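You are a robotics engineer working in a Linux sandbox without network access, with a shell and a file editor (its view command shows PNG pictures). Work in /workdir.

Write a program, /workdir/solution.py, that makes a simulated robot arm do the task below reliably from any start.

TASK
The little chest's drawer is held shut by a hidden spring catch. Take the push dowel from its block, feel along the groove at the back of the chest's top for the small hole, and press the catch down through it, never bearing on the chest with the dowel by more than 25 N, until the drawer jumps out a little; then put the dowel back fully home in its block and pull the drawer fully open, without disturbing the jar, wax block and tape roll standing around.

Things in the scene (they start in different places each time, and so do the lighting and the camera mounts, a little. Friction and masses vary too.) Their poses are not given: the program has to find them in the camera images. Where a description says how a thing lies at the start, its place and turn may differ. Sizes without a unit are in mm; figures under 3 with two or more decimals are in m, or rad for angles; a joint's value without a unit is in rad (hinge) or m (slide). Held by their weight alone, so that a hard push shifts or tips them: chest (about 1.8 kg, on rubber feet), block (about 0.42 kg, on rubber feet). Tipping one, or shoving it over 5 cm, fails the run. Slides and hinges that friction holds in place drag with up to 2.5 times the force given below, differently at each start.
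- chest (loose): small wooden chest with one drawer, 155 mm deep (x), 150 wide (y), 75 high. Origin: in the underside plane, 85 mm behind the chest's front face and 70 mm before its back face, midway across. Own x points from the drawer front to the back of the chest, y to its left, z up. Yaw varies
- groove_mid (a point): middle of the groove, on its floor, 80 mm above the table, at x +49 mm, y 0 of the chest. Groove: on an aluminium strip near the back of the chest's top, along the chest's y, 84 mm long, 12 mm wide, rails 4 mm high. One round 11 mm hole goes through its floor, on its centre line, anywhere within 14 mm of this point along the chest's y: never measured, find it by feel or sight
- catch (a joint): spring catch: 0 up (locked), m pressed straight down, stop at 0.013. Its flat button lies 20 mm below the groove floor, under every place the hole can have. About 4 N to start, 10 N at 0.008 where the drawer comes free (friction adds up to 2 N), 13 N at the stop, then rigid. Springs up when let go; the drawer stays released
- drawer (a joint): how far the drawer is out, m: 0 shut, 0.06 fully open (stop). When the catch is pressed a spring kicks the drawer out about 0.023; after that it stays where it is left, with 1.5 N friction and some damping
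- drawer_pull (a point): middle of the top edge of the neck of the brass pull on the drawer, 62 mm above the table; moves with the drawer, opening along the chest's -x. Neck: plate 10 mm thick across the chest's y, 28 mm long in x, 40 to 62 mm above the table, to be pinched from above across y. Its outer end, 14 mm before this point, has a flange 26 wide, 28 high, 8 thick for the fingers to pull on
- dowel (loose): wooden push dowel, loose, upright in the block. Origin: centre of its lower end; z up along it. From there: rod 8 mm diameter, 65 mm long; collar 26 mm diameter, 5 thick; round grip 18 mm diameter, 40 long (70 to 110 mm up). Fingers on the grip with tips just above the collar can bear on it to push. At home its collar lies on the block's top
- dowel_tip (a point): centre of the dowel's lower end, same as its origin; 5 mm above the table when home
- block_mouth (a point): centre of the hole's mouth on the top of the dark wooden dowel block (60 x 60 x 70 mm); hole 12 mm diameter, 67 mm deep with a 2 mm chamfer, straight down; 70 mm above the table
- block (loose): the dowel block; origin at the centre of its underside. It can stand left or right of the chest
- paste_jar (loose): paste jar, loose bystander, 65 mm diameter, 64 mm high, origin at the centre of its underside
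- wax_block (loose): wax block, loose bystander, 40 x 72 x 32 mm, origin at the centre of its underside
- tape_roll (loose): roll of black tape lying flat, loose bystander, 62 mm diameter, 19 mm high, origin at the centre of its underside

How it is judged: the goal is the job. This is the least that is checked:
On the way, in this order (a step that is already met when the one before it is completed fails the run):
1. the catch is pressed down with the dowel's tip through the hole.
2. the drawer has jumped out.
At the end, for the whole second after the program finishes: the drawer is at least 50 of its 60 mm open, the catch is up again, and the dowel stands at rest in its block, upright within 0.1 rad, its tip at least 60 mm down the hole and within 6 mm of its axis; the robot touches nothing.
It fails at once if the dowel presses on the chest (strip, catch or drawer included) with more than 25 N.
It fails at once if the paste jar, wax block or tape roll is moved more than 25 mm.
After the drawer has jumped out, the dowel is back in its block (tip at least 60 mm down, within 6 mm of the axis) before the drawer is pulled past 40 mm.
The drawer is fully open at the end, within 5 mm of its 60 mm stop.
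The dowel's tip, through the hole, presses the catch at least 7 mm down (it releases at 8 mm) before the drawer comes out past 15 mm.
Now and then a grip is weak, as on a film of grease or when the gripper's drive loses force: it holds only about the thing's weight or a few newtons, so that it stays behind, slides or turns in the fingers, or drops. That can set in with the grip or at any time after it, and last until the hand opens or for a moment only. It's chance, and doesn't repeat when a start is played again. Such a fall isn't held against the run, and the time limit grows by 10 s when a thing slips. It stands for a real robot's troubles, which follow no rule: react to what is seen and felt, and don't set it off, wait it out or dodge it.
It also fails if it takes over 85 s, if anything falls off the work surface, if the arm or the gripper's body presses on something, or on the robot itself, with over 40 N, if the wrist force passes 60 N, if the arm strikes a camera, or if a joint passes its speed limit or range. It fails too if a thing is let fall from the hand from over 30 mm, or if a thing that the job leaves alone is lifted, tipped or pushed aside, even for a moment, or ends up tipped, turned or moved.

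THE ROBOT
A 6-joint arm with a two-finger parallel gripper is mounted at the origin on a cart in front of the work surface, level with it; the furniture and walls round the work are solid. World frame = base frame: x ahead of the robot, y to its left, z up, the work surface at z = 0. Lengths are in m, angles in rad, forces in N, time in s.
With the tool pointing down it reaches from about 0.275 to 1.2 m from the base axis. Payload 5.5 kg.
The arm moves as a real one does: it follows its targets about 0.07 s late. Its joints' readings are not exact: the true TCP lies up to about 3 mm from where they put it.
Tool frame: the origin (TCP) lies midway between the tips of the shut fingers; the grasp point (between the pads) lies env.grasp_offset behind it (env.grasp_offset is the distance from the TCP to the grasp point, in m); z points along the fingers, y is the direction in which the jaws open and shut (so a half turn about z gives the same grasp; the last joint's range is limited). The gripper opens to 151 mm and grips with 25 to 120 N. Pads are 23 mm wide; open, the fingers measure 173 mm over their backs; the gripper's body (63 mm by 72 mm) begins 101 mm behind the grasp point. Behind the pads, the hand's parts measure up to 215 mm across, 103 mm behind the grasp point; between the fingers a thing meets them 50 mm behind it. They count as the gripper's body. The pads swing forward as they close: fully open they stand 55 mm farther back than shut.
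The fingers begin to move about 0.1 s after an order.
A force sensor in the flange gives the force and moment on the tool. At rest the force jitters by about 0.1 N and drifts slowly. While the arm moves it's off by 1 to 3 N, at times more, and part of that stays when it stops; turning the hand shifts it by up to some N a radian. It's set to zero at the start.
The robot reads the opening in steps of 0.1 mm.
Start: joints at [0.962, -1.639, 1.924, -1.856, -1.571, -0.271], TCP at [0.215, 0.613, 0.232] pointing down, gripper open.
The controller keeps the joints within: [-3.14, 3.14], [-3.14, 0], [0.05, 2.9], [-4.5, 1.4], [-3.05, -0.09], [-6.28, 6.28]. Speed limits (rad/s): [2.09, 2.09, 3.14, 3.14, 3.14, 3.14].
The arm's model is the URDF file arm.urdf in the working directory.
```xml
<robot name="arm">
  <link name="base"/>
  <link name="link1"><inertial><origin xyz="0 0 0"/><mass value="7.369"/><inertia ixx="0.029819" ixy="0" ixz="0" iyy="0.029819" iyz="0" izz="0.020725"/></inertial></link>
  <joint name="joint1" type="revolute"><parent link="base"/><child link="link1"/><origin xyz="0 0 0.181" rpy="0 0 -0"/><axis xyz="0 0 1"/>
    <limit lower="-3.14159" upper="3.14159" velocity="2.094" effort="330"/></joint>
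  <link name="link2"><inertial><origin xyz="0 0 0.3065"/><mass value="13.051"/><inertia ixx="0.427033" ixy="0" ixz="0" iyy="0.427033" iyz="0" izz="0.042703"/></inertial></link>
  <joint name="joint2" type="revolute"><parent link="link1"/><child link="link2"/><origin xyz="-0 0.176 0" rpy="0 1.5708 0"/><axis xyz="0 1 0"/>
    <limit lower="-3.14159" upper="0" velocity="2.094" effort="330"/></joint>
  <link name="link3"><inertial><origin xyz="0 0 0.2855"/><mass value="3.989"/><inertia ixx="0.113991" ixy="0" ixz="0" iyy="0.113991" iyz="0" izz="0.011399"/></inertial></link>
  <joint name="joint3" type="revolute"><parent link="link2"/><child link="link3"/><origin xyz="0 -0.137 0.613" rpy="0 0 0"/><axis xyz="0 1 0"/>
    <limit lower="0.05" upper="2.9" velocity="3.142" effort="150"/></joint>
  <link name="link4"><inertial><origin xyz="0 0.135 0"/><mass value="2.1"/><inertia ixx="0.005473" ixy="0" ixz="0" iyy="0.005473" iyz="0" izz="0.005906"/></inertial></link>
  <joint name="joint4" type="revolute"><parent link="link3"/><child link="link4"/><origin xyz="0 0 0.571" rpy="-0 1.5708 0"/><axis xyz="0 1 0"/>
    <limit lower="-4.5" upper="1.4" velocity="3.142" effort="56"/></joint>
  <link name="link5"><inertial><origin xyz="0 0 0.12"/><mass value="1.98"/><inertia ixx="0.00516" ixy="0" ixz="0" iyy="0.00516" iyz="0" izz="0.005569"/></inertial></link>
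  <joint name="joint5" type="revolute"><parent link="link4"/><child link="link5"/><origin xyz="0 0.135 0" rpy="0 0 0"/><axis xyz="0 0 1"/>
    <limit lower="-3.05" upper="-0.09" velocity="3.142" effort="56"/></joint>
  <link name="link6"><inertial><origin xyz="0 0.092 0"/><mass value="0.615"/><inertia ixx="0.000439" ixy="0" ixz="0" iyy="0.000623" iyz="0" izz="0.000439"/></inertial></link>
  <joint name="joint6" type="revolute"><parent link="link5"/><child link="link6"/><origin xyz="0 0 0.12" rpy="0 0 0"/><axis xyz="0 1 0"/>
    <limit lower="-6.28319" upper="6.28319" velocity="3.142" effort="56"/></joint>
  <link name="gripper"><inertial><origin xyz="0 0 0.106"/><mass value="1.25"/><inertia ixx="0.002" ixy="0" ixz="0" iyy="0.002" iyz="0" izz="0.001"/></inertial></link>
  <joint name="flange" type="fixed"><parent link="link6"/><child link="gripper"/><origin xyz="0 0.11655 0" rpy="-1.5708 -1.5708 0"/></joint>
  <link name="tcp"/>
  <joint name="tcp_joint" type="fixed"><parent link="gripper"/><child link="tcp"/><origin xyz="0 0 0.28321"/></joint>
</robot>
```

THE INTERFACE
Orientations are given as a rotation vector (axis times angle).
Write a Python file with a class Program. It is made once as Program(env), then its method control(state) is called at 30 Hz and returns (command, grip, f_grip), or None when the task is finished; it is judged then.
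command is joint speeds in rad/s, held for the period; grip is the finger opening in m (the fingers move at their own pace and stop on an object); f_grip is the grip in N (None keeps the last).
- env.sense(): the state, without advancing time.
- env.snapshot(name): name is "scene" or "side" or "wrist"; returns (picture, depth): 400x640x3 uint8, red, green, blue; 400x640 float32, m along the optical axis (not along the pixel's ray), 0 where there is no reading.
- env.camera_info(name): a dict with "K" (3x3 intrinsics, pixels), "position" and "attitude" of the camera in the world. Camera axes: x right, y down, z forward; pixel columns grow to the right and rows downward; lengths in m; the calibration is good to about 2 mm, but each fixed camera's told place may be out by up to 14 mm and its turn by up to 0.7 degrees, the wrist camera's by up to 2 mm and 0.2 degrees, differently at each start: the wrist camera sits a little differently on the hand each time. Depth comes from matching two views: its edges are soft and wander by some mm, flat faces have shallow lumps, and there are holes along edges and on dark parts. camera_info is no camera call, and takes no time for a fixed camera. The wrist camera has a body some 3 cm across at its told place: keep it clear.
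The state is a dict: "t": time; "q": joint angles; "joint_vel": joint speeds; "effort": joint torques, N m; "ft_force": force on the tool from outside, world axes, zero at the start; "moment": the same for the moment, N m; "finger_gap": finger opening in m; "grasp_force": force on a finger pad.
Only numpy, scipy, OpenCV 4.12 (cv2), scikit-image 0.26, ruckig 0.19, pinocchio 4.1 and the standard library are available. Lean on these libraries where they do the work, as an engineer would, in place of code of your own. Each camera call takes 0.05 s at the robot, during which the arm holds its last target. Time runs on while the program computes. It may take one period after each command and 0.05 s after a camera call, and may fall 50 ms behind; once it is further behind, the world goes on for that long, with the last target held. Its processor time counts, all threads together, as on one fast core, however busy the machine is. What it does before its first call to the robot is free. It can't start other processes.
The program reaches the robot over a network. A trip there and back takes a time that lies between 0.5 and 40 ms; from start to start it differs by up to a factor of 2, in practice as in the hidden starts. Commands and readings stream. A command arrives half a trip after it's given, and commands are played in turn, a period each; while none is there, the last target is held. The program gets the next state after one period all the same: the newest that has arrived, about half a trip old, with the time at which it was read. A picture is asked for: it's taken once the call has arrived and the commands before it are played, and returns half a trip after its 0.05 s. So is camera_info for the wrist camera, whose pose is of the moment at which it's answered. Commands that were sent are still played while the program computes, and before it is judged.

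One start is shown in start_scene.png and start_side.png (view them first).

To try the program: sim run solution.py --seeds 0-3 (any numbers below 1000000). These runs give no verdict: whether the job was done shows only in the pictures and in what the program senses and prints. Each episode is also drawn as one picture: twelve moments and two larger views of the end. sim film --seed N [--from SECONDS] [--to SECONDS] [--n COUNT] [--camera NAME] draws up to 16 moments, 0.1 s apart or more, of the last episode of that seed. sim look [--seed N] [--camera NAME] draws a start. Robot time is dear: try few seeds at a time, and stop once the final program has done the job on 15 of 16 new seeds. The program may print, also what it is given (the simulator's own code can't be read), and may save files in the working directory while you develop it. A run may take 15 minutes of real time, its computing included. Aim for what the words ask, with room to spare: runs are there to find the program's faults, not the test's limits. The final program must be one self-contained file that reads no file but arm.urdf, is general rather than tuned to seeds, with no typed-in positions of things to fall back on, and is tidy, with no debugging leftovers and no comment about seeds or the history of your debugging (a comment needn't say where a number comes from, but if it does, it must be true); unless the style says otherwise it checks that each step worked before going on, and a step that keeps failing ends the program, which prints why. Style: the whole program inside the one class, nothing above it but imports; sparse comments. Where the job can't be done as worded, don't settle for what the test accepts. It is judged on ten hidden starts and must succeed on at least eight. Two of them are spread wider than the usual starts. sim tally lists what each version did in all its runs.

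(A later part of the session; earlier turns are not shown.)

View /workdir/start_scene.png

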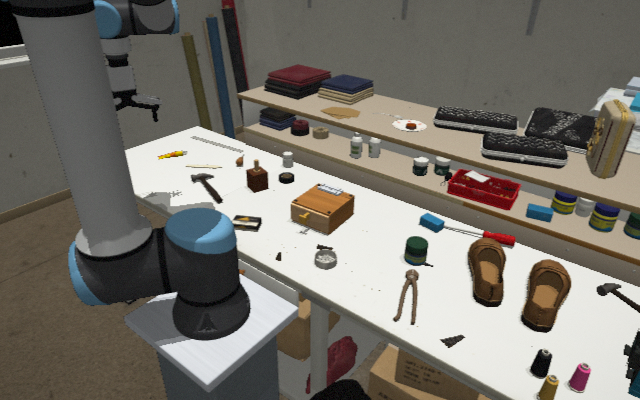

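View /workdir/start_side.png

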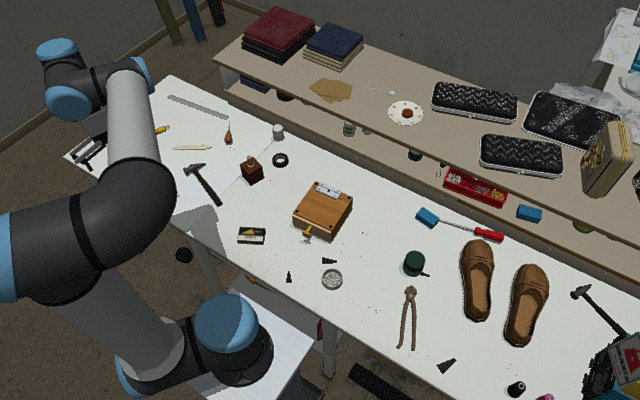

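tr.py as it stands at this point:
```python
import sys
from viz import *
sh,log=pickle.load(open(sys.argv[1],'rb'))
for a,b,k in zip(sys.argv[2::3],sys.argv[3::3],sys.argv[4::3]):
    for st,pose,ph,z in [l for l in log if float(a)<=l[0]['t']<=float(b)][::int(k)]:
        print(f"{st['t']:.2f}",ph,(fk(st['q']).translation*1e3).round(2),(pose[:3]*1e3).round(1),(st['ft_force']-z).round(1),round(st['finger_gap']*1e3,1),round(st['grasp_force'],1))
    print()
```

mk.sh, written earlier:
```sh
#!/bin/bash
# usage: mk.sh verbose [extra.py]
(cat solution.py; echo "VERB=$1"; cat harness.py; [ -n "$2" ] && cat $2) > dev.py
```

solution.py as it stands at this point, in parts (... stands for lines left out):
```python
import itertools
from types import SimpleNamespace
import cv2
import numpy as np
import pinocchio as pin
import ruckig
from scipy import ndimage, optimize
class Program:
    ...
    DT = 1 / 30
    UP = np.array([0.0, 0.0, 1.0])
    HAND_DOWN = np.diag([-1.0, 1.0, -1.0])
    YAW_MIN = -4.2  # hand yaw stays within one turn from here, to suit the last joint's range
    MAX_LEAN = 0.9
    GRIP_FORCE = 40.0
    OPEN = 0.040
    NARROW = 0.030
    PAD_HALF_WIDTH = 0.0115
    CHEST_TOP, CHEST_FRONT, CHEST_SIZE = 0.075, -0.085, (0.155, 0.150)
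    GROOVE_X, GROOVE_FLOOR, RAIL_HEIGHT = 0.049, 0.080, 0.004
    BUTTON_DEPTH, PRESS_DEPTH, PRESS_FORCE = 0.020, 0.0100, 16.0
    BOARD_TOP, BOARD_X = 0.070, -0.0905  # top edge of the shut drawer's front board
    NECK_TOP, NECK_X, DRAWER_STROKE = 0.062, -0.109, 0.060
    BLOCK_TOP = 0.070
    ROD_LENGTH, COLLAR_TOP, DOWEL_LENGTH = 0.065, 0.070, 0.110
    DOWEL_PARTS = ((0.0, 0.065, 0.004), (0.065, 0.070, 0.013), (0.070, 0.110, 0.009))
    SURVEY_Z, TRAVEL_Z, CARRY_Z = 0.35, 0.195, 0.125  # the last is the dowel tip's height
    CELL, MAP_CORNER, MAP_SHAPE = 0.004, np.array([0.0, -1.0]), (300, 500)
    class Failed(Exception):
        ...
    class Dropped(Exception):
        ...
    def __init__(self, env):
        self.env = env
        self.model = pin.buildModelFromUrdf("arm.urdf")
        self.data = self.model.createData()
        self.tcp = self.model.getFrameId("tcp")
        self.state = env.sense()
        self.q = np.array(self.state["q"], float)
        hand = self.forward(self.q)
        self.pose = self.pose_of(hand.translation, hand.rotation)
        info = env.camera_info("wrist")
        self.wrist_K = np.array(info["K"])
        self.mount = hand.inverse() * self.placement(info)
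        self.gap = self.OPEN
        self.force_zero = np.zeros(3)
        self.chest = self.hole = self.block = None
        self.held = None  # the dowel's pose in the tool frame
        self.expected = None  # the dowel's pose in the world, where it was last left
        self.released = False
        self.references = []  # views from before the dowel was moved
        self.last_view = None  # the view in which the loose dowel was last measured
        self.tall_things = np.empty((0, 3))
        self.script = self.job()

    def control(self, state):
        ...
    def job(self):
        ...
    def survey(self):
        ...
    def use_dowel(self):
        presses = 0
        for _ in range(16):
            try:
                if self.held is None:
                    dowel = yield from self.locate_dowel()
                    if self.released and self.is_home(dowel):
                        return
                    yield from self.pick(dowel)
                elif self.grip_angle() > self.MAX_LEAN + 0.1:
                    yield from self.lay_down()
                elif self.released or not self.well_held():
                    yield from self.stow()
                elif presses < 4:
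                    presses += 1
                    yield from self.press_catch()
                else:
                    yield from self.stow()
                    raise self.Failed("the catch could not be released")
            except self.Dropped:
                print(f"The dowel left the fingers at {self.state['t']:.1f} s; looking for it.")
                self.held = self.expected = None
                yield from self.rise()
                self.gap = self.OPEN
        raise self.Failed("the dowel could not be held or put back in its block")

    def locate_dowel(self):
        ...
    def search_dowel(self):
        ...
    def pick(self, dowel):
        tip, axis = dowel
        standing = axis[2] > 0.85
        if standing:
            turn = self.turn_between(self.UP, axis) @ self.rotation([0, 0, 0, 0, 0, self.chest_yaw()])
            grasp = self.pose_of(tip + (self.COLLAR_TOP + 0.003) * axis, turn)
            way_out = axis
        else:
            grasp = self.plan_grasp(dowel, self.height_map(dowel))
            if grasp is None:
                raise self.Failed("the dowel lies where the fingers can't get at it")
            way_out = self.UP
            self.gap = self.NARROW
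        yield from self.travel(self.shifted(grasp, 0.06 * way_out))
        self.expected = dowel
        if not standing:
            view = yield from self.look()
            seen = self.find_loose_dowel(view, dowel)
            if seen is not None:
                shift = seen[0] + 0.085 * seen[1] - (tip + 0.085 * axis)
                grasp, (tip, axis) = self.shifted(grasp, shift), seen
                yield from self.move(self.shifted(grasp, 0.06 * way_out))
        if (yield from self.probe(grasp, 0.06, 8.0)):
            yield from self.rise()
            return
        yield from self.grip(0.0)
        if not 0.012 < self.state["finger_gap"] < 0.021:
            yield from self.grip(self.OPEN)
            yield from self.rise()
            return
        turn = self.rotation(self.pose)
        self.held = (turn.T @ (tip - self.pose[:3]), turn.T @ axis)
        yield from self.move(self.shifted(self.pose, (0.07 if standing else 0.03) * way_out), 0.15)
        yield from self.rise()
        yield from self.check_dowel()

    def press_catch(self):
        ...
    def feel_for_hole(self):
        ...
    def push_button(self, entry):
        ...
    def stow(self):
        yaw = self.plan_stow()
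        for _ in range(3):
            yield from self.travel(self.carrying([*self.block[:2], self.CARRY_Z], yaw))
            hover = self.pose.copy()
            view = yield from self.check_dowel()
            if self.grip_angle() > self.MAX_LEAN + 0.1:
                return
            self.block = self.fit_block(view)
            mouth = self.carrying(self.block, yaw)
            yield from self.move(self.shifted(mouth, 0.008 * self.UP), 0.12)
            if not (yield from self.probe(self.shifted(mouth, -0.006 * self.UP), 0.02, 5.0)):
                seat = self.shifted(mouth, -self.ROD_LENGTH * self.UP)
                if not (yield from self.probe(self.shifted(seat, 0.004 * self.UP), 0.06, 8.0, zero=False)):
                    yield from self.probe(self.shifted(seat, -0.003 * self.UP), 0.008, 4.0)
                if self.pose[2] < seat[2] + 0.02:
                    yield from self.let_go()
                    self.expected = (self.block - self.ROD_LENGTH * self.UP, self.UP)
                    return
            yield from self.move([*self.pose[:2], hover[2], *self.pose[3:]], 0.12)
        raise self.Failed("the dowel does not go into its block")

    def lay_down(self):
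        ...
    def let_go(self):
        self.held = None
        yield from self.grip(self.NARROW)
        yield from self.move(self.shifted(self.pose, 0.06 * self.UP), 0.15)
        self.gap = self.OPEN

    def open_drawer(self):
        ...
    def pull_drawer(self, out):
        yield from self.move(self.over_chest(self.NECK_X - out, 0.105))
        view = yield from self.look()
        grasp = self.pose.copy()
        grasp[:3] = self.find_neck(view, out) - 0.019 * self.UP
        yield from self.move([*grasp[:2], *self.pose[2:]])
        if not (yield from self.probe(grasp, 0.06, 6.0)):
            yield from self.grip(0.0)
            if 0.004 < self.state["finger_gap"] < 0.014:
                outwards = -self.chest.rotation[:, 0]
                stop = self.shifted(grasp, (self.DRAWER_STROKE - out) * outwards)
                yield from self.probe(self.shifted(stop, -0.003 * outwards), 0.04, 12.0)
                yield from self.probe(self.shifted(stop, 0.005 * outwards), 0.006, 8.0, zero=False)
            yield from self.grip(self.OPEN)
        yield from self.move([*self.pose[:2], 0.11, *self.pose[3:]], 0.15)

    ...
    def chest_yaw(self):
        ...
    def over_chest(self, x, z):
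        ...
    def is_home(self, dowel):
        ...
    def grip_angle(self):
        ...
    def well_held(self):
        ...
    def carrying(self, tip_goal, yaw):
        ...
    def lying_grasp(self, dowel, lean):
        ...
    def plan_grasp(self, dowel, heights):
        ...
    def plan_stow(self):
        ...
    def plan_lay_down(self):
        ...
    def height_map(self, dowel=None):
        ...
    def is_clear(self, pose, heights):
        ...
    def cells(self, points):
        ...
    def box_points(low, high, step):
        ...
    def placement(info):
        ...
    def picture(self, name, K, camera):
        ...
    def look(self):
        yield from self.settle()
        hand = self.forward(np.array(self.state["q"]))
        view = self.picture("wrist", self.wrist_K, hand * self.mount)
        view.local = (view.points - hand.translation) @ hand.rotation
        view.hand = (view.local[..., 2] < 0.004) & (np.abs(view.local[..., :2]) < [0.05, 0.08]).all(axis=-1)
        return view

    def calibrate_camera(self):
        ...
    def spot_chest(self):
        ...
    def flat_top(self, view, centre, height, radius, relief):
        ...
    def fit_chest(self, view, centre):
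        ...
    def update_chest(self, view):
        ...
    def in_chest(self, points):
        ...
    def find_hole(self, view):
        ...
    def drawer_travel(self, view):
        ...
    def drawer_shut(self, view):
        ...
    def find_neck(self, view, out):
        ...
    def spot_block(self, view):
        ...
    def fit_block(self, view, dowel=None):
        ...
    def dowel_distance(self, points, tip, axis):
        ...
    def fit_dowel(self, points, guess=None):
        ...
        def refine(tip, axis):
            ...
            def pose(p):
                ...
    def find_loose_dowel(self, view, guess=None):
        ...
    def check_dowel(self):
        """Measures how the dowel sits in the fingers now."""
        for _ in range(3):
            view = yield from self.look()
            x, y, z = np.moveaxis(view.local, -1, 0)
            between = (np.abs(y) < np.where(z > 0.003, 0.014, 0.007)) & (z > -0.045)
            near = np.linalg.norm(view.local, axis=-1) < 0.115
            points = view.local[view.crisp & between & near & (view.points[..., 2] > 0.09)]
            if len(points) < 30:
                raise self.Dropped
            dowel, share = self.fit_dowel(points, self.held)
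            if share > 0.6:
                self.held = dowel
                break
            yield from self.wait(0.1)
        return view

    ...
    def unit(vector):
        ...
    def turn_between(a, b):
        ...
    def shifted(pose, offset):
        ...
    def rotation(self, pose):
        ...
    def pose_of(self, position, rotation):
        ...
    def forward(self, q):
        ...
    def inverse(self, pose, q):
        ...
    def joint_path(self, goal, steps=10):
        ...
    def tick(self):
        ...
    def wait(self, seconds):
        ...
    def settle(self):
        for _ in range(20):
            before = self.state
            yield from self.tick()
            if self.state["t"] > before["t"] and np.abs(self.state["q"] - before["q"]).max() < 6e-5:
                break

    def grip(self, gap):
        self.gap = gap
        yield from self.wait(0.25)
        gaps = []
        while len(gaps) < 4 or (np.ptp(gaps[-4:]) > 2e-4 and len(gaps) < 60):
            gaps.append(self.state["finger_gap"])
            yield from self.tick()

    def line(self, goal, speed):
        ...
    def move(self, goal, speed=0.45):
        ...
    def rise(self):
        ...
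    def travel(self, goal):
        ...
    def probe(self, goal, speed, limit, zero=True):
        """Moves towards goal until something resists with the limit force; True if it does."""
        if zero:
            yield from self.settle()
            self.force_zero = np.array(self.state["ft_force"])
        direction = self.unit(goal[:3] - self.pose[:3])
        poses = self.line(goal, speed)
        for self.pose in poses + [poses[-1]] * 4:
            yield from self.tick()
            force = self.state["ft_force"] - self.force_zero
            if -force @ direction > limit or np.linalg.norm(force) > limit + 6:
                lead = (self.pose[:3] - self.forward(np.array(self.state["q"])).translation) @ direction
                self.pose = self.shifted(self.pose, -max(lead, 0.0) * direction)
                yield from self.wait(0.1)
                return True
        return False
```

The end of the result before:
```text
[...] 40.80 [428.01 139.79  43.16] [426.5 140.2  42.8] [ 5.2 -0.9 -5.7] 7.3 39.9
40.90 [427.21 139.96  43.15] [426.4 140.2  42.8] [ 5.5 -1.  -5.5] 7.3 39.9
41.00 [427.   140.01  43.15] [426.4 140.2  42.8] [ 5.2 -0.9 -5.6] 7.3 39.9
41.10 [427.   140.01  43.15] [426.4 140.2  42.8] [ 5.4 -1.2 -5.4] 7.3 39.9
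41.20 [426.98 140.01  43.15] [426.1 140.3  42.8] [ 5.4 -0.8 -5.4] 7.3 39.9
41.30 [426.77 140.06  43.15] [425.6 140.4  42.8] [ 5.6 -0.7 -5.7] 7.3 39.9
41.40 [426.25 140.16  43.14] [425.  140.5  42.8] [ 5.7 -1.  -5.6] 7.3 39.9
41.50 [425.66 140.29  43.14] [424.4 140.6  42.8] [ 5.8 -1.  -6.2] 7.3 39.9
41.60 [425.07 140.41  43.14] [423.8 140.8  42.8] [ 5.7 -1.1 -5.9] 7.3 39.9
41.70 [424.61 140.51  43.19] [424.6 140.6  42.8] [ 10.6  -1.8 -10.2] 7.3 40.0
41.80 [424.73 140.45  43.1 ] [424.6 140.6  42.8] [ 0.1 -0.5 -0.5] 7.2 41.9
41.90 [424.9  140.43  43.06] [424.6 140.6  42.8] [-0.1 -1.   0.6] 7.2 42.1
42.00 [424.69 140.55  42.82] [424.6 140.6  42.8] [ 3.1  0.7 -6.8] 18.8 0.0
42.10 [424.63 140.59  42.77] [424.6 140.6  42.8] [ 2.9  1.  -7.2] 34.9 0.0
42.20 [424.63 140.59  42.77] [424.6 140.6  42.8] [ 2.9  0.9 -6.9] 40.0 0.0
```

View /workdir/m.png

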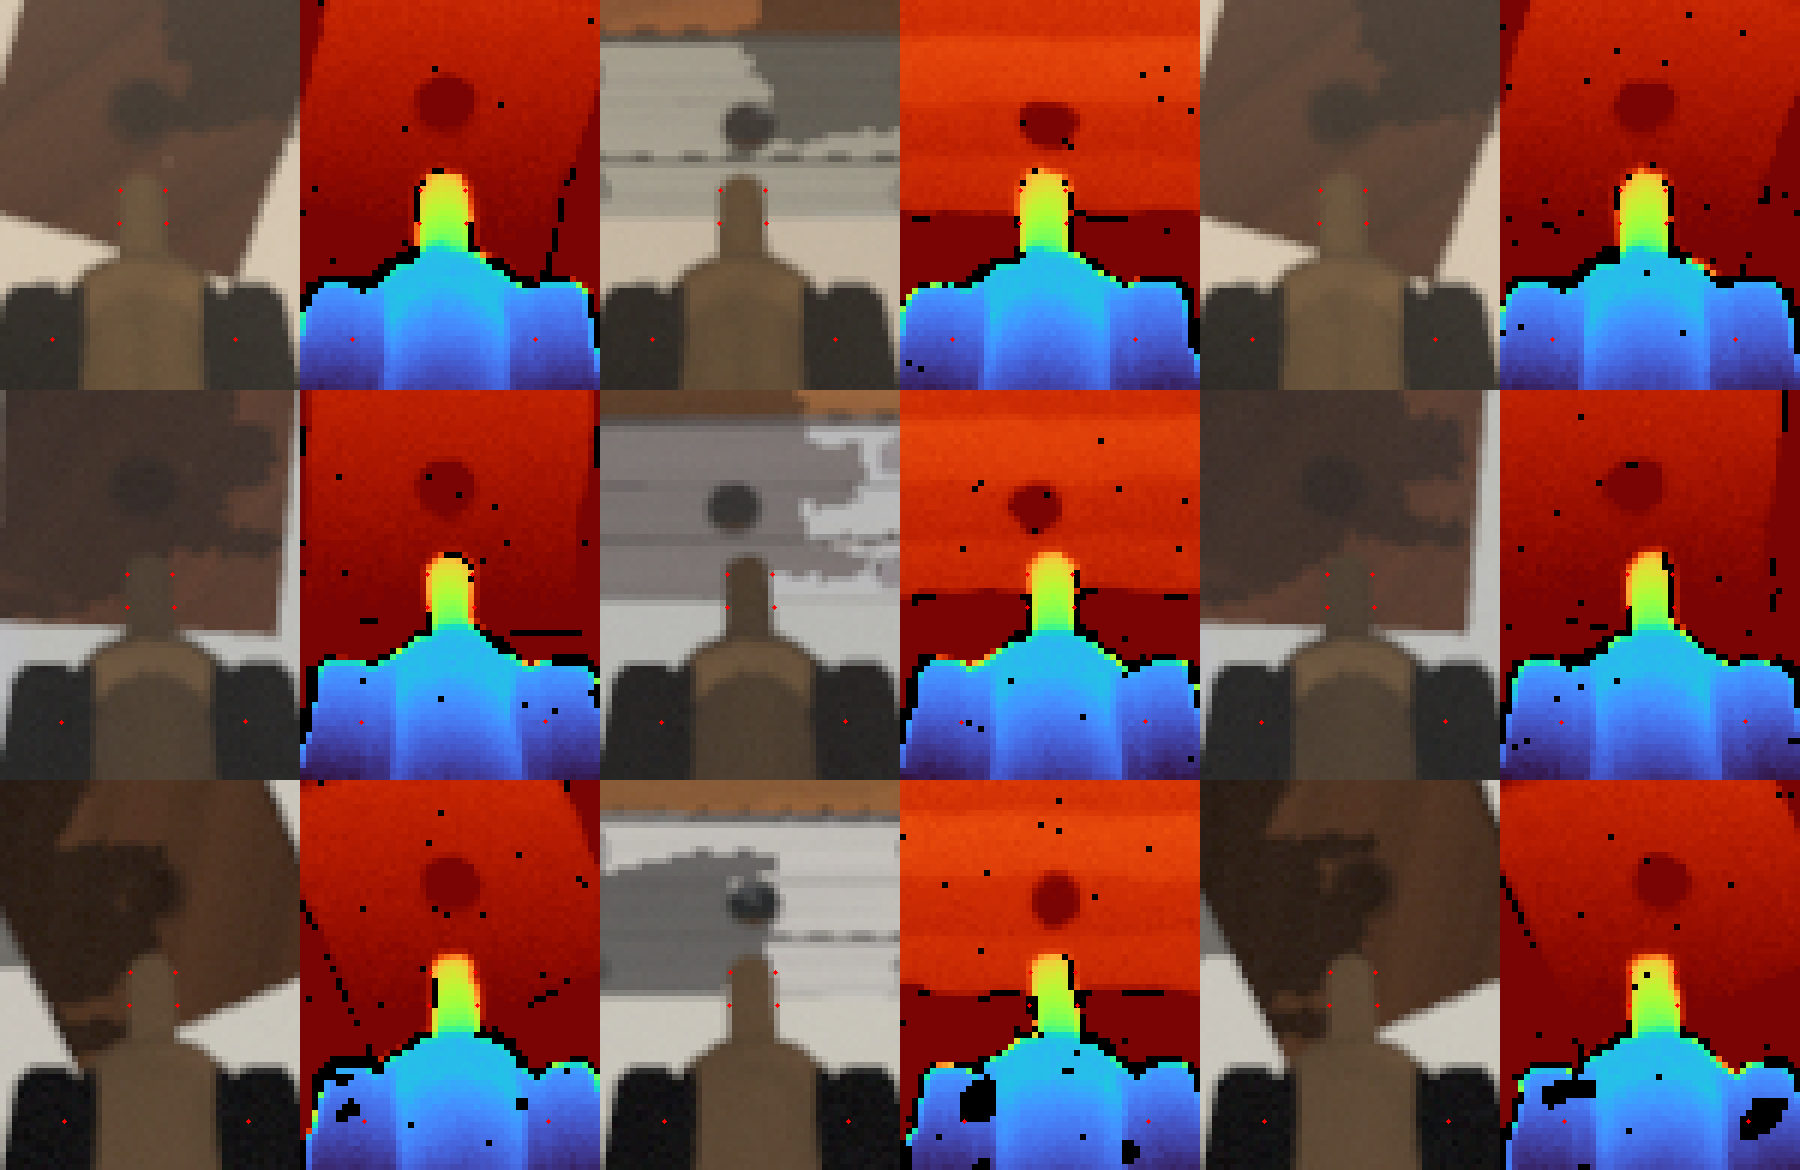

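```bash
cd /workdir; cat > ed.py <<'E'
s=open('solution.py').read()
def rep(a,b):
    global s
    assert s.count(a)==1,(a,s.count(a)); s=s.replace(a,b)
def save(): open('solution.py','w').write(s)
E
python - <<'E'
from ed import *
rep("""            dowel, share = self.fit_dowel(points, self.held)
            if share > 0.6:
                self.held = dowel
""","""            (tip, axis), share = self.fit_dowel(points, self.held)
            if share > 0.6:
                self.held = (tip * [1, 0, 1], self.unit(axis * [1, 0, 1]))  # the pads centre it
""")
rep("""            yield from self.grip(0.0)
            if 0.004""","""            yield from self.zero_force()
            yield from self.grip(0.0)
            if 0.004""")
rep("0.04, 12.0)","0.04, 10.0, zero=False)")
rep("0.005 * outwards), 0.006, 8.0","0.005 * outwards), 0.006, 7.5")
rep("""            yield from self.settle()
            self.force_zero = np.array(self.state["ft_force"])
""","""            yield from self.zero_force()
""")
rep("""    def grip(self, gap):""","""    def zero_force(self):
        yield from self.settle()
        self.force_zero = np.array(self.state["ft_force"])

    def grip(self, gap):""")
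rep("""                self.held = self.expected = None
""","""                self.held = None
                if np.linalg.norm(self.expected[0][:2] - self.pose[:2]) > 0.05:
                    self.expected = None
""")
rep("-0.003 * self.UP), 0.008, 4.0)","-0.003 * self.UP), 0.006, 4.0)")
save()
E
./mk.sh 0; sim run dev.py --seeds 5-12 | grep -v "drawn"
```

```text
seed 5: ran (38.89 s, 0.12 s of it while the program computed)
  peaks (forces smoothed over 0.04 s; joint_speed as a share of its limit): {'wrist_N': 12.11, 'joint_speed': 0.6}
  printed:
    4.1 locate_dowel
    5.4 locate_dowel
    5.9 pick
    9.8 press_catch
    16.7   probe 0.012 3.5 True short mm 13.5 Fmax [0.4 0.9 8.3] Fend [0.7 0.5 5. ]
    20.5 stow
    26.0   probe 0.006 4.0 True short mm 3.2 Fmax [-2.  -0.3  7.5] Fend [-1.  -0.1  4. ]
    27.1 locate_dowel
    27.6 open_drawer
    28.8 pull_drawer
    30.0   drawer 0.0241
    34.7   probe 0.006 7.5 True short mm 4.0 Fmax [ 8.9 -0.7 -6.6] Fend [ 3.3 -0.4 -2.2]
    37.5   drawer 0.06
    Done at 37.5 s.
    data/r215287646.pk
seed 6: ran (39.78 s, 0.07 s of it while the program computed)
  peaks (forces smoothed over 0.04 s; joint_speed as a share of its limit): {'wrist_N': 12.33, 'joint_speed': 0.6}
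  printed:
    4.2 locate_dowel
    5.8 locate_dowel
    6.3 pick
    10.2 press_catch
    17.1   probe 0.012 3.5 True short mm 15.6 Fmax [-1.2  0.3  8.3] Fend [-0.9  0.4  6.9]
    20.8 stow
    26.7   probe 0.006 4.0 True short mm 2.9 Fmax [-2.7 -0.6  8.6] Fend [-3.4 -0.7  7.8]
    27.8 locate_dowel
    28.3 open_drawer
    29.8 pull_drawer
    30.9   drawer 0.0234
    35.5   probe 0.006 7.5 True short mm 4.9 Fmax [10.   1.3 -5.4] Fend [ 6.2  1.8 -2.9]
    38.3   drawer 0.0597
    Done at 38.3 s.
    data/r215280435.pk
seed 7: ran (40.47 s, 0.07 s of it while the program computed)
  peaks (forces smoothed over 0.04 s; joint_speed as a share of its limit): {'wrist_N': 11.83, 'joint_speed': 0.6}
  printed:
    3.9 locate_dowel
    5.7 locate_dowel
    6.2 pick
    10.1 press_catch
    17.3   probe 0.012 3.5 True short mm 16.2 Fmax [-0.8  0.3  8.4] Fend [-1.1  0.7  6.1]
    21.0 stow
    27.1   probe 0.006 4.0 True short mm 3.4 Fmax [-1.4  2.2  8.2] Fend [-0.9  2.1  5.5]
    28.1 locate_dowel
    28.6 open_drawer
    30.5 pull_drawer
    31.6   drawer 0.0243
    36.2   probe 0.006 7.5 True short mm 4.4 Fmax [ 8.5 -2.9 -6.6] Fend [ 2.8 -2.3 -1.5]
    39.0   drawer 0.0605
    Done at 39.0 s.
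    data/r215282762.pk
seed 8: ran (44.87 s, 0.07 s of it while the program computed)
  peaks (forces smoothed over 0.04 s; joint_speed as a share of its limit): {'wrist_N': 12.49, 'joint_speed': 0.6}
  printed:
    4.1 locate_dowel
    5.3 locate_dowel
    5.8 pick
    The dowel left the fingers at 8.7 s; looking for it.
    8.7 locate_dowel
    9.1 pick
    The dowel left the fingers at 12.1 s; looking for it.
    12.1 locate_dowel
    12.6 pick
    16.5 press_catch
    23.0   probe 0.012 3.5 True short mm 16.2 Fmax [-0.4  0.3  8.7] Fend [-0.6  0.5  7.8]
    26.8 stow
    32.2   probe 0.006 4.0 True short mm 3.4 Fmax [-3.8 -0.3  9.9] Fend [-3.8  0.1  9.1]
    33.3 locate_dowel
    33.8 open_drawer
    34.9 pull_drawer
    36.0   drawer 0.0228
    40.7   probe 0.006 7.5 True short mm 4.8 Fmax [ 9.8  1.  -5. ] Fend [ 5.8  0.  -2.6]
    43.4   drawer 0.0595
    Done at 43.4 s.
    data/r215344141.pk
seed 9: ran (39.18 s, 0.07 s of it while the program computed)
  peaks (forces smoothed over 0.04 s; joint_speed as a share of its limit): {'wrist_N': 12.04, 'joint_speed': 0.6}
  printed:
    4.0 locate_dowel
    5.4 locate_dowel
    5.9 pick
    9.9 press_catch
    16.6   probe 0.012 3.5 True short mm 15.4 Fmax [-1.2  0.9  8.3] Fend [-0.9  0.6  7.4]
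    20.4 stow
    26.1   probe 0.006 4.0 True short mm 2.7 Fmax [-2.8 -1.7  9.7] Fend [-2.9 -1.6  8.5]
    27.2 locate_dowel
    27.7 open_drawer
    29.2 pull_drawer
    30.3   drawer 0.0234
    35.0   probe 0.006 7.5 True short mm 4.4 Fmax [ 9.   0.2 -5.4] Fend [ 6.  -0.2 -2.9]
    37.7   drawer 0.0597
    Done at 37.7 s.
    data/r215383340.pk
seed 10: ran (38.67 s, 0.09 s of it while the program computed)
  peaks (forces smoothed over 0.04 s; joint_speed as a share of its limit): {'wrist_N': 14.51, 'joint_speed': 0.6}
  printed:
    4.3 locate_dowel
    5.5 locate_dowel
    6.1 pick
    10.0 press_catch
    16.6   probe 0.012 3.5 True short mm 15.6 Fmax [-0.6  1.1  9.3] Fend [-0.6  0.7  7.6]
    20.4 stow
    26.0   probe 0.006 4.0 True short mm 2.8 Fmax [-2.5  2.6  8.1] Fend [-1.9  2.7  7.2]
    27.1 locate_dowel
    27.6 open_drawer
    28.8 pull_drawer
    30.0   drawer 0.0214
    34.5   probe 0.006 7.5 True short mm 6.1 Fmax [ 8.7 -0.5 -3.6] Fend [ 5.   0.  -1.3]
    37.2   drawer 0.0601
    Done at 37.2 s.
    data/r215381829.pk
seed 11: ran (40.62 s, 0.12 s of it while the program computed)
  peaks (forces smoothed over 0.04 s; joint_speed as a share of its limit): {'wrist_N': 12.1, 'joint_speed': 0.6}
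  printed:
    4.1 locate_dowel
    5.8 locate_dowel
    6.3 pick
    10.2 press_catch
    17.6   probe 0.012 3.5 True short mm 12.7 Fmax [0.4 0.1 7. ] Fend [ 0.8 -0.3  4.1]
    21.3 stow
    27.4   probe 0.006 4.0 True short mm 2.9 Fmax [-0.9 -1.4  9.2] Fend [ 0.1 -1.4  5. ]
    28.4 locate_dowel
    28.9 open_drawer
    30.5 pull_drawer
    31.6   drawer 0.0242
    36.4   probe 0.006 7.5 True short mm 3.8 Fmax [ 8.1 -3.5 -6.1] Fend [ 2.2 -1.7 -1.8]
    39.2   drawer 0.0598
    Done at 39.2 s.
    data/r215399551.pk
seed 12: ran (39.11 s, 0.13 s of it while the program computed)
  peaks (forces smoothed over 0.04 s; joint_speed as a share of its limit): {'wrist_N': 11.85, 'joint_speed': 0.6}
  printed:
    4.1 locate_dowel
    5.4 locate_dowel
    5.9 pick
    9.9 press_catch
    16.6   probe 0.012 3.5 True short mm 15.6 Fmax [-0.8  0.4  8.8] Fend [-0.4  0.4  6.9]
    20.4 stow
    26.0   probe 0.006 4.0 True short mm 3.0 Fmax [-3.8  3.1 10.2] Fend [-3.7  2.8  8.9]
    27.1 locate_dowel
    27.6 open_drawer
    28.9 pull_drawer
    30.1   drawer 0.0242
    34.8   probe 0.006 7.5 True short mm 4.5 Fmax [ 8.9 -1.8 -6.3] Fend [ 5.1 -1.2 -3.7]
    37.6   drawer 0.0596
    Done at 37.6 s.
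    data/r215449894.pk
8 run
```

```bash
cd /workdir; python tr.py data/r215344141.pk 7.9 9.0 2 11.3 12.2 2| cut -d' ' -f1,3-; cat > drop_t.py <<'E'

B2=Program
class Program(B2):
    t0=None; td=None
    def control(s,st):
        r=B2.control(s,st)
        if r is None: return r
        if s.t0 is None and s.phase==PHASE: s.t0=st['t']
        if s.t0 is not None and s.td is None and (COND(s,st['t']-s.t0)): s.td=st['t']; s.p('FORCED DROP',s.pose)
        if s.td is not None and st['t']<s.td+.2: return r[0],.024,r[2]
        return r
def _w(n):
    def g(s,*a):
        t=time.process_time(); r=getattr(Base,n)(s,*a); s.p('  ',n,round(time.process_time()-t,2),r if n!='plan_lay_down' else r[0]); return r
    setattr(Program,n,g)
for _n in ('plan_grasp','plan_stow','plan_lay_down'): _w(_n)
E
cat > drop.sh <<'E'
#!/bin/bash
# phase cond seeds
(echo "PHASE='$1'; COND=lambda s,t: $2"; cat drop_t.py) > x.py; ./mk.sh ${V:-1} x.py; sim run dev.py --seeds $3 | grep -v "top (\|False\|hole (\|drawer 0\|drawer -"
E
chmod +x drop.sh; ./drop.sh press_catch "t>0.45" 1,3
```

```text
7.92 [464.02 199.91  79.16] [464.  199.9  79.2] [-0.1  0.5  0.9] 23.1 0.0
7.99 [464.32 199.86  79.45] [464.  199.9  79.2] [-3.1 -0.2  7.3] 16.1 39.2
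8.06 [464.2  199.85  79.42] [464.  199.9  79.2] [-3.3 -0.3  7.5] 16.1 39.2
8.12 [464.2  199.85  79.42] [464.  199.9  79.2] [-3.3 -0.4  7.4] 16.1 39.2
8.19 [464.19 199.88  79.37] [464.  199.9  80.5] [-0.2 -0.2  2.6] 16.0 39.4
8.26 [463.99 199.89  79.57] [464.  199.9  85.2] [-0.3  0.6 -1.2] 17.4 9.2
8.32 [463.71 199.86  81.65] [464.1 199.9  93.6] [ 0.1  0.5 -1.9] 17.8 1.9
8.39 [463.57 199.82  87.36] [464.1 199.8 103.5] [-0.2  0.2 -2.1] 17.8 1.6
8.46 [463.72 199.8   96.23] [464.1 199.8 113.5] [ 0.3  1.1 -1.5] 17.8 1.2
8.53 [463.98 199.8  106.3 ] [464.2 199.8 123.5] [-1.   1.  -0.3] 17.8 0.8
8.59 [464.11 199.8  116.44] [464.2 199.8 133.5] [-0.1  0.1 -0.1] 16.6 0.0
8.66 [464.18 199.78 126.49] [464.2 199.7 138.2] [-0.3  1.1 -0.3] 1.1 0.0
8.72 [464.44 199.77 135.69] [464.2 199.8 138.5] [0.  1.4 3.8] 0.0 0.0
8.79 [464.87 199.81 138.84] [464.1 199.8 139.6] [-0.1  0.7  0.8] 1.5 0.0
8.86 [464.39 199.8  139.21] [464.1 199.8 140.7] [-0.2  1.1 -0.2] 11.6 0.0
8.93 [464.15 199.81 139.99] [464.1 199.9 141.1] [ 0.1  1.2 -0.7] 22.4 0.0
8.99 [464.13 199.85 140.85] [464.1 199.9 141.2] [0.4 0.8 0.2] 33.0 0.0

11.32 [463.28 200.59  79.14] [463.3 200.6  79.1] [ 0.4 -0.4  0.5] 23.1 0.0
11.39 [463.64 200.46  79.48] [463.3 200.6  79.1] [-3.3 -3.   8.7] 16.1 39.1
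11.46 [463.53 200.44  79.47] [463.3 200.6  79.1] [-3.1 -2.7  8.5] 16.1 39.1
11.53 [463.53 200.44  79.47] [463.3 200.6  79.2] [-2.9 -2.5  8.1] 16.1 39.1
11.59 [463.52 200.5   79.4 ] [463.3 200.6  80.5] [ 0.7 -1.5  2.2] 16.0 39.6
11.66 [463.3  200.48  79.57] [463.4 200.5  85.2] [ 0.5 -1.4 -1.6] 17.4 9.3
11.72 [463.02 200.43  81.62] [463.5 200.4  93.6] [ 0.4 -1.1 -1.6] 17.8 2.8
11.79 [462.94 200.35  87.34] [463.6 200.2 103.5] [ 0.3 -1.8 -1. ] 17.8 2.3
11.86 [463.18 200.26  96.2 ] [463.8 200.1 113.5] [ 0.2 -1.  -0.8] 17.8 1.7
11.93 [463.55 200.17 106.27] [463.9 199.9 123.5] [ 0.5 -0.7  0.1] 17.8 1.3
11.99 [463.8  200.05 116.4 ] [464.1 199.8 133.5] [ 0.5 -0.4 -0.1] 15.9 0.0
12.06 [463.99 199.9  126.45] [464.1 199.7 138.1] [ 1.1 -1.  -0.9] 0.9 0.0
12.12 [464.37 199.79 135.65] [464.1 199.8 138.5] [-0.6  0.   4.5] 0.0 0.0
12.19 [464.83 199.82 138.8 ] [463.9 200.  139.5] [ 0.6 -1.1  0.7] 1.5 0.0

seed 1: ran (83.83 s, 0.93 s of it while the program computed)
  peaks (forces smoothed over 0.04 s; joint_speed as a share of its limit): {'wrist_N': 12.52, 'joint_speed': 0.6}
  printed:
    4.0 locate_dowel
    5.7   dowel 490 [ 577.1 -300.3    7.3] [0.014 0.011 1.   ] 0.99
    5.7 locate_dowel
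    6.2   dowel 497 [ 578.3 -300.3    7.5] [0.002 0.012 1.   ] 0.99
    6.2 pick
    10.1   dowel 760 [ 0.1  1.  73.3] [-0.001 -0.011 -1.   ] 0.99
    10.1 press_catch
    10.6 FORCED DROP [ 0.5772 -0.2291  0.198  -0.0103  0.0018  0.226 ]
    The dowel left the fingers at 11.1 s; looking for it.
    11.1 locate_dowel
    11.1 search_dowel
    11.9   dowel 477 [ 575.4 -160.9   20.9] [-0.03   0.995 -0.099] 0.86
    13.1   dowel 725 [ 576.3 -159.1   21.6] [-0.031  0.994 -0.104] 0.96
    13.1 pick
    13.1    plan_grasp 0.01 [ 0.5737 -0.0752  0.0058  0.      0.      1.6017]
    16.5   dowel 1199 [ 575.4 -159.3   21.6] [-0.022  0.994 -0.105] 0.99
    20.3   dowel 1469 [ 83.6   0.4 -15.2] [-0.995 -0.004  0.101] 0.99
    20.3 lay_down
    20.3    plan_lay_down 0.33 [ 5.8200e-01 -9.1900e-02  7.1000e-03 -1.2000e-03 -0.0000e+00 -1.5708e+00]
    27.7 locate_dowel
    31.1   dowel 693 [583.1  -7.2  21.1] [-0.013 -0.995 -0.099] 0.96
    31.1 pick
    31.1    plan_grasp 0.0 [ 0.5821 -0.0878  0.0131  0.8999 -0.0115 -1.5836]
    34.4   dowel 1041 [582.1  -7.1  21. ] [-0.005 -0.995 -0.096] 0.99
    38.2   dowel 1212 [55.9  0.2 58.8] [-0.692  0.    -0.722] 0.98
    38.2 stow
    38.2    plan_stow 0.29 -1.6
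    41.1   dowel 1166 [56.2 -0.2 58.6] [-0.695  0.004 -0.719] 0.97
    45.4   probe 0.006 4.0 True short mm 3.1 Fmax [-2.1  3.   8. ] Fend [-0.9  1.3  3.8]
    46.5 locate_dowel
    49.8   dowel 500 [ 577.3 -301.1    7.5] [0.009 0.024 1.   ] 0.97
    49.8 pick
    53.7   dowel 752 [-0.9  0.4 73.2] [ 0.007 -0.004 -1.   ] 1.0
    53.7 press_catch
    55.5   dowel 761 [-1.3  0.6 73.2] [ 0.012 -0.004 -1.   ] 0.99
    60.9   probe 0.012 3.5 True short mm 15.9 Fmax [-1.8  0.4  9.4] Fend [-1.5  0.3  6.8]
    64.6   dowel 754 [-1.1  1.1 73.3] [ 0.009 -0.01  -1.   ] 0.99
    64.6 stow
    64.6    plan_stow 0.0 0.2196
    66.3   dowel 756 [-1.5  0.3 73.2] [ 0.014 -0.001 -1.   ] 1.0
    70.5   probe 0.006 4.0 True short mm 3.2 Fmax [-2.2  2.5  9.3] Fend [-2.2  2.1  6. ]
    71.7 locate_dowel
    72.1   dowel 503 [ 576.1 -301.     7.4] [0.013 0.018 1.   ] 0.99
    72.1 open_drawer
    73.9 pull_drawer
    79.6   probe 0.006 7.5 True short mm 5.0 Fmax [ 7.7  2.9 -3.3] Fend [ 1.9  1.5 -0.2]
    Done at 82.3 s.
    data/r215724751.pk
seed 3: ran (83.58 s, 0.84 s of it while the program computed)
  peaks (forces smoothed over 0.04 s; joint_speed as a share of its limit): {'wrist_N': 12.75, 'joint_speed': 0.6}
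  printed:
    4.1 locate_dowel
    5.7   dowel 408 [ 454.1 -240.9    7.7] [0.016 0.002 1.   ] 0.99
    5.7 locate_dowel
    6.3   dowel 477 [ 456.4 -241.4    7.6] [-0.006  0.006  1.   ] 0.99
    6.3 pick
    10.2   dowel 776 [ 0.7 -1.2 73.1] [-0.008  0.01  -1.   ] 0.98
    10.2 press_catch
    10.6 FORCED DROP [ 0.5021 -0.189   0.198  -0.005  -0.0064  0.042 ]
    The dowel left the fingers at 11.1 s; looking for it.
    11.1 locate_dowel
    11.1 search_dowel
    12.0   dowel 418 [ 658.2 -183.3   23. ] [ 0.384  0.918 -0.103] 0.89
    13.3   dowel 747 [ 659.  -183.1   23.2] [ 0.384  0.917 -0.105] 0.98
    13.3 pick
    13.3    plan_grasp 0.01 [ 0.6914 -0.1056  0.0074  0.      0.      1.1746]
    16.6   dowel 1143 [ 658.9 -181.9   23.1] [ 0.387  0.916 -0.104] 0.99
    20.3   dowel 1455 [ 83.9  -0.1 -15.2] [-0.995  0.001  0.103] 0.99
    20.3 lay_down
    20.3    plan_lay_down 0.32 [6.9640e-01 2.1520e-01 8.8000e-03 3.1000e-03 1.3000e-03 1.9708e+00]
    26.7 locate_dowel
    30.2   dowel 726 [729.2 137.3  23.5] [-0.389  0.915 -0.107] 0.95
    30.2 pick
    30.2    plan_grasp 0.0 [ 0.6977  0.2115  0.0149 -0.8283 -0.352   1.9726]
    33.7   dowel 1017 [728.5 138.4  23.1] [-0.377  0.921 -0.1  ] 0.98
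    37.5   dowel 1182 [56.5  0.2 58.8] [-0.697 -0.002 -0.718] 0.99
    37.5 stow
    37.5    plan_stow 0.3 1.7
    41.3   dowel 1164 [56.4  0.2 58.7] [-0.695 -0.002 -0.719] 0.98
    45.6   probe 0.006 4.0 True short mm 2.9 Fmax [-1.1 -0.2 10.2] Fend [-0.8 -0.5  8.6]
    46.7 locate_dowel
    49.9   dowel 474 [ 454.4 -241.3    7.7] [ 0.012 -0.004  1.   ] 0.98
    49.9 pick
    53.8   dowel 743 [-1.3 -0.3 73.3] [ 0.013  0.002 -1.   ] 1.0
    53.8 press_catch
    55.4   dowel 739 [-0.9 -0.1 73.4] [ 0.009 -0.002 -1.   ] 1.0
    60.8   probe 0.012 3.5 True short mm 15.6 Fmax [-0.7  0.8  9.3] Fend [-0.3  0.5  7.9]
    64.5   dowel 749 [-1.1 -0.1 73.4] [ 0.011 -0.006 -1.   ] 0.99
    64.5 stow
    64.5    plan_stow 0.0 0.0411
    66.2   dowel 739 [-0.7 -1.6 73.3] [ 0.009  0.015 -1.   ] 0.99
    70.5   probe 0.006 4.0 True short mm 2.8 Fmax [-2.5  3.1 10.6] Fend [-2.3  3.1  9.4]
    71.6 locate_dowel
    72.1   dowel 488 [ 453.8 -241.5    7.7] [0.009 0.003 1.   ] 0.99
    72.1 open_drawer
    73.6 pull_drawer
    79.3   probe 0.006 7.5 True short mm 5.1 Fmax [ 8.7  1.1 -6.4] Fend [ 5.2  0.6 -3.5]
    Done at 82.1 s.
    data/r215728857.pk
seed 1 drawn, picture: /workdir/pics/film_18_1.png
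seed 3 drawn, picture: /workdir/pics/film_18_3.png
2 run
```

View /workdir/pics/film_18_3.png

```bash
cd /workdir; sim film --seed 3 --from 26 --to 47 --n 12 --camera side
```

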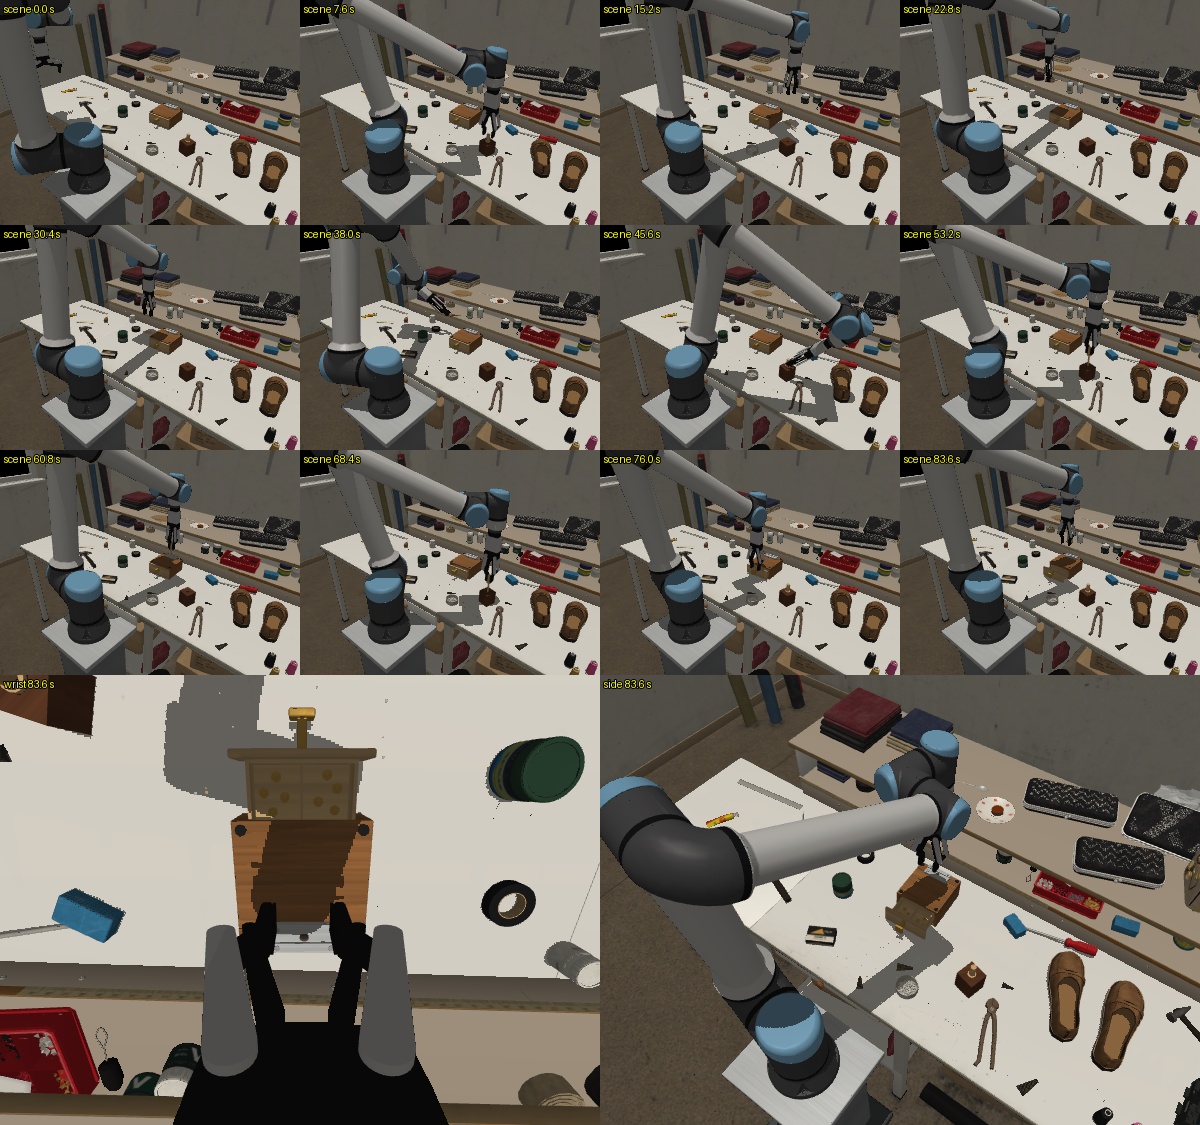

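```text
picture: /workdir/pics/part_0_3.png
```

View /workdir/pics/part_0_3.png

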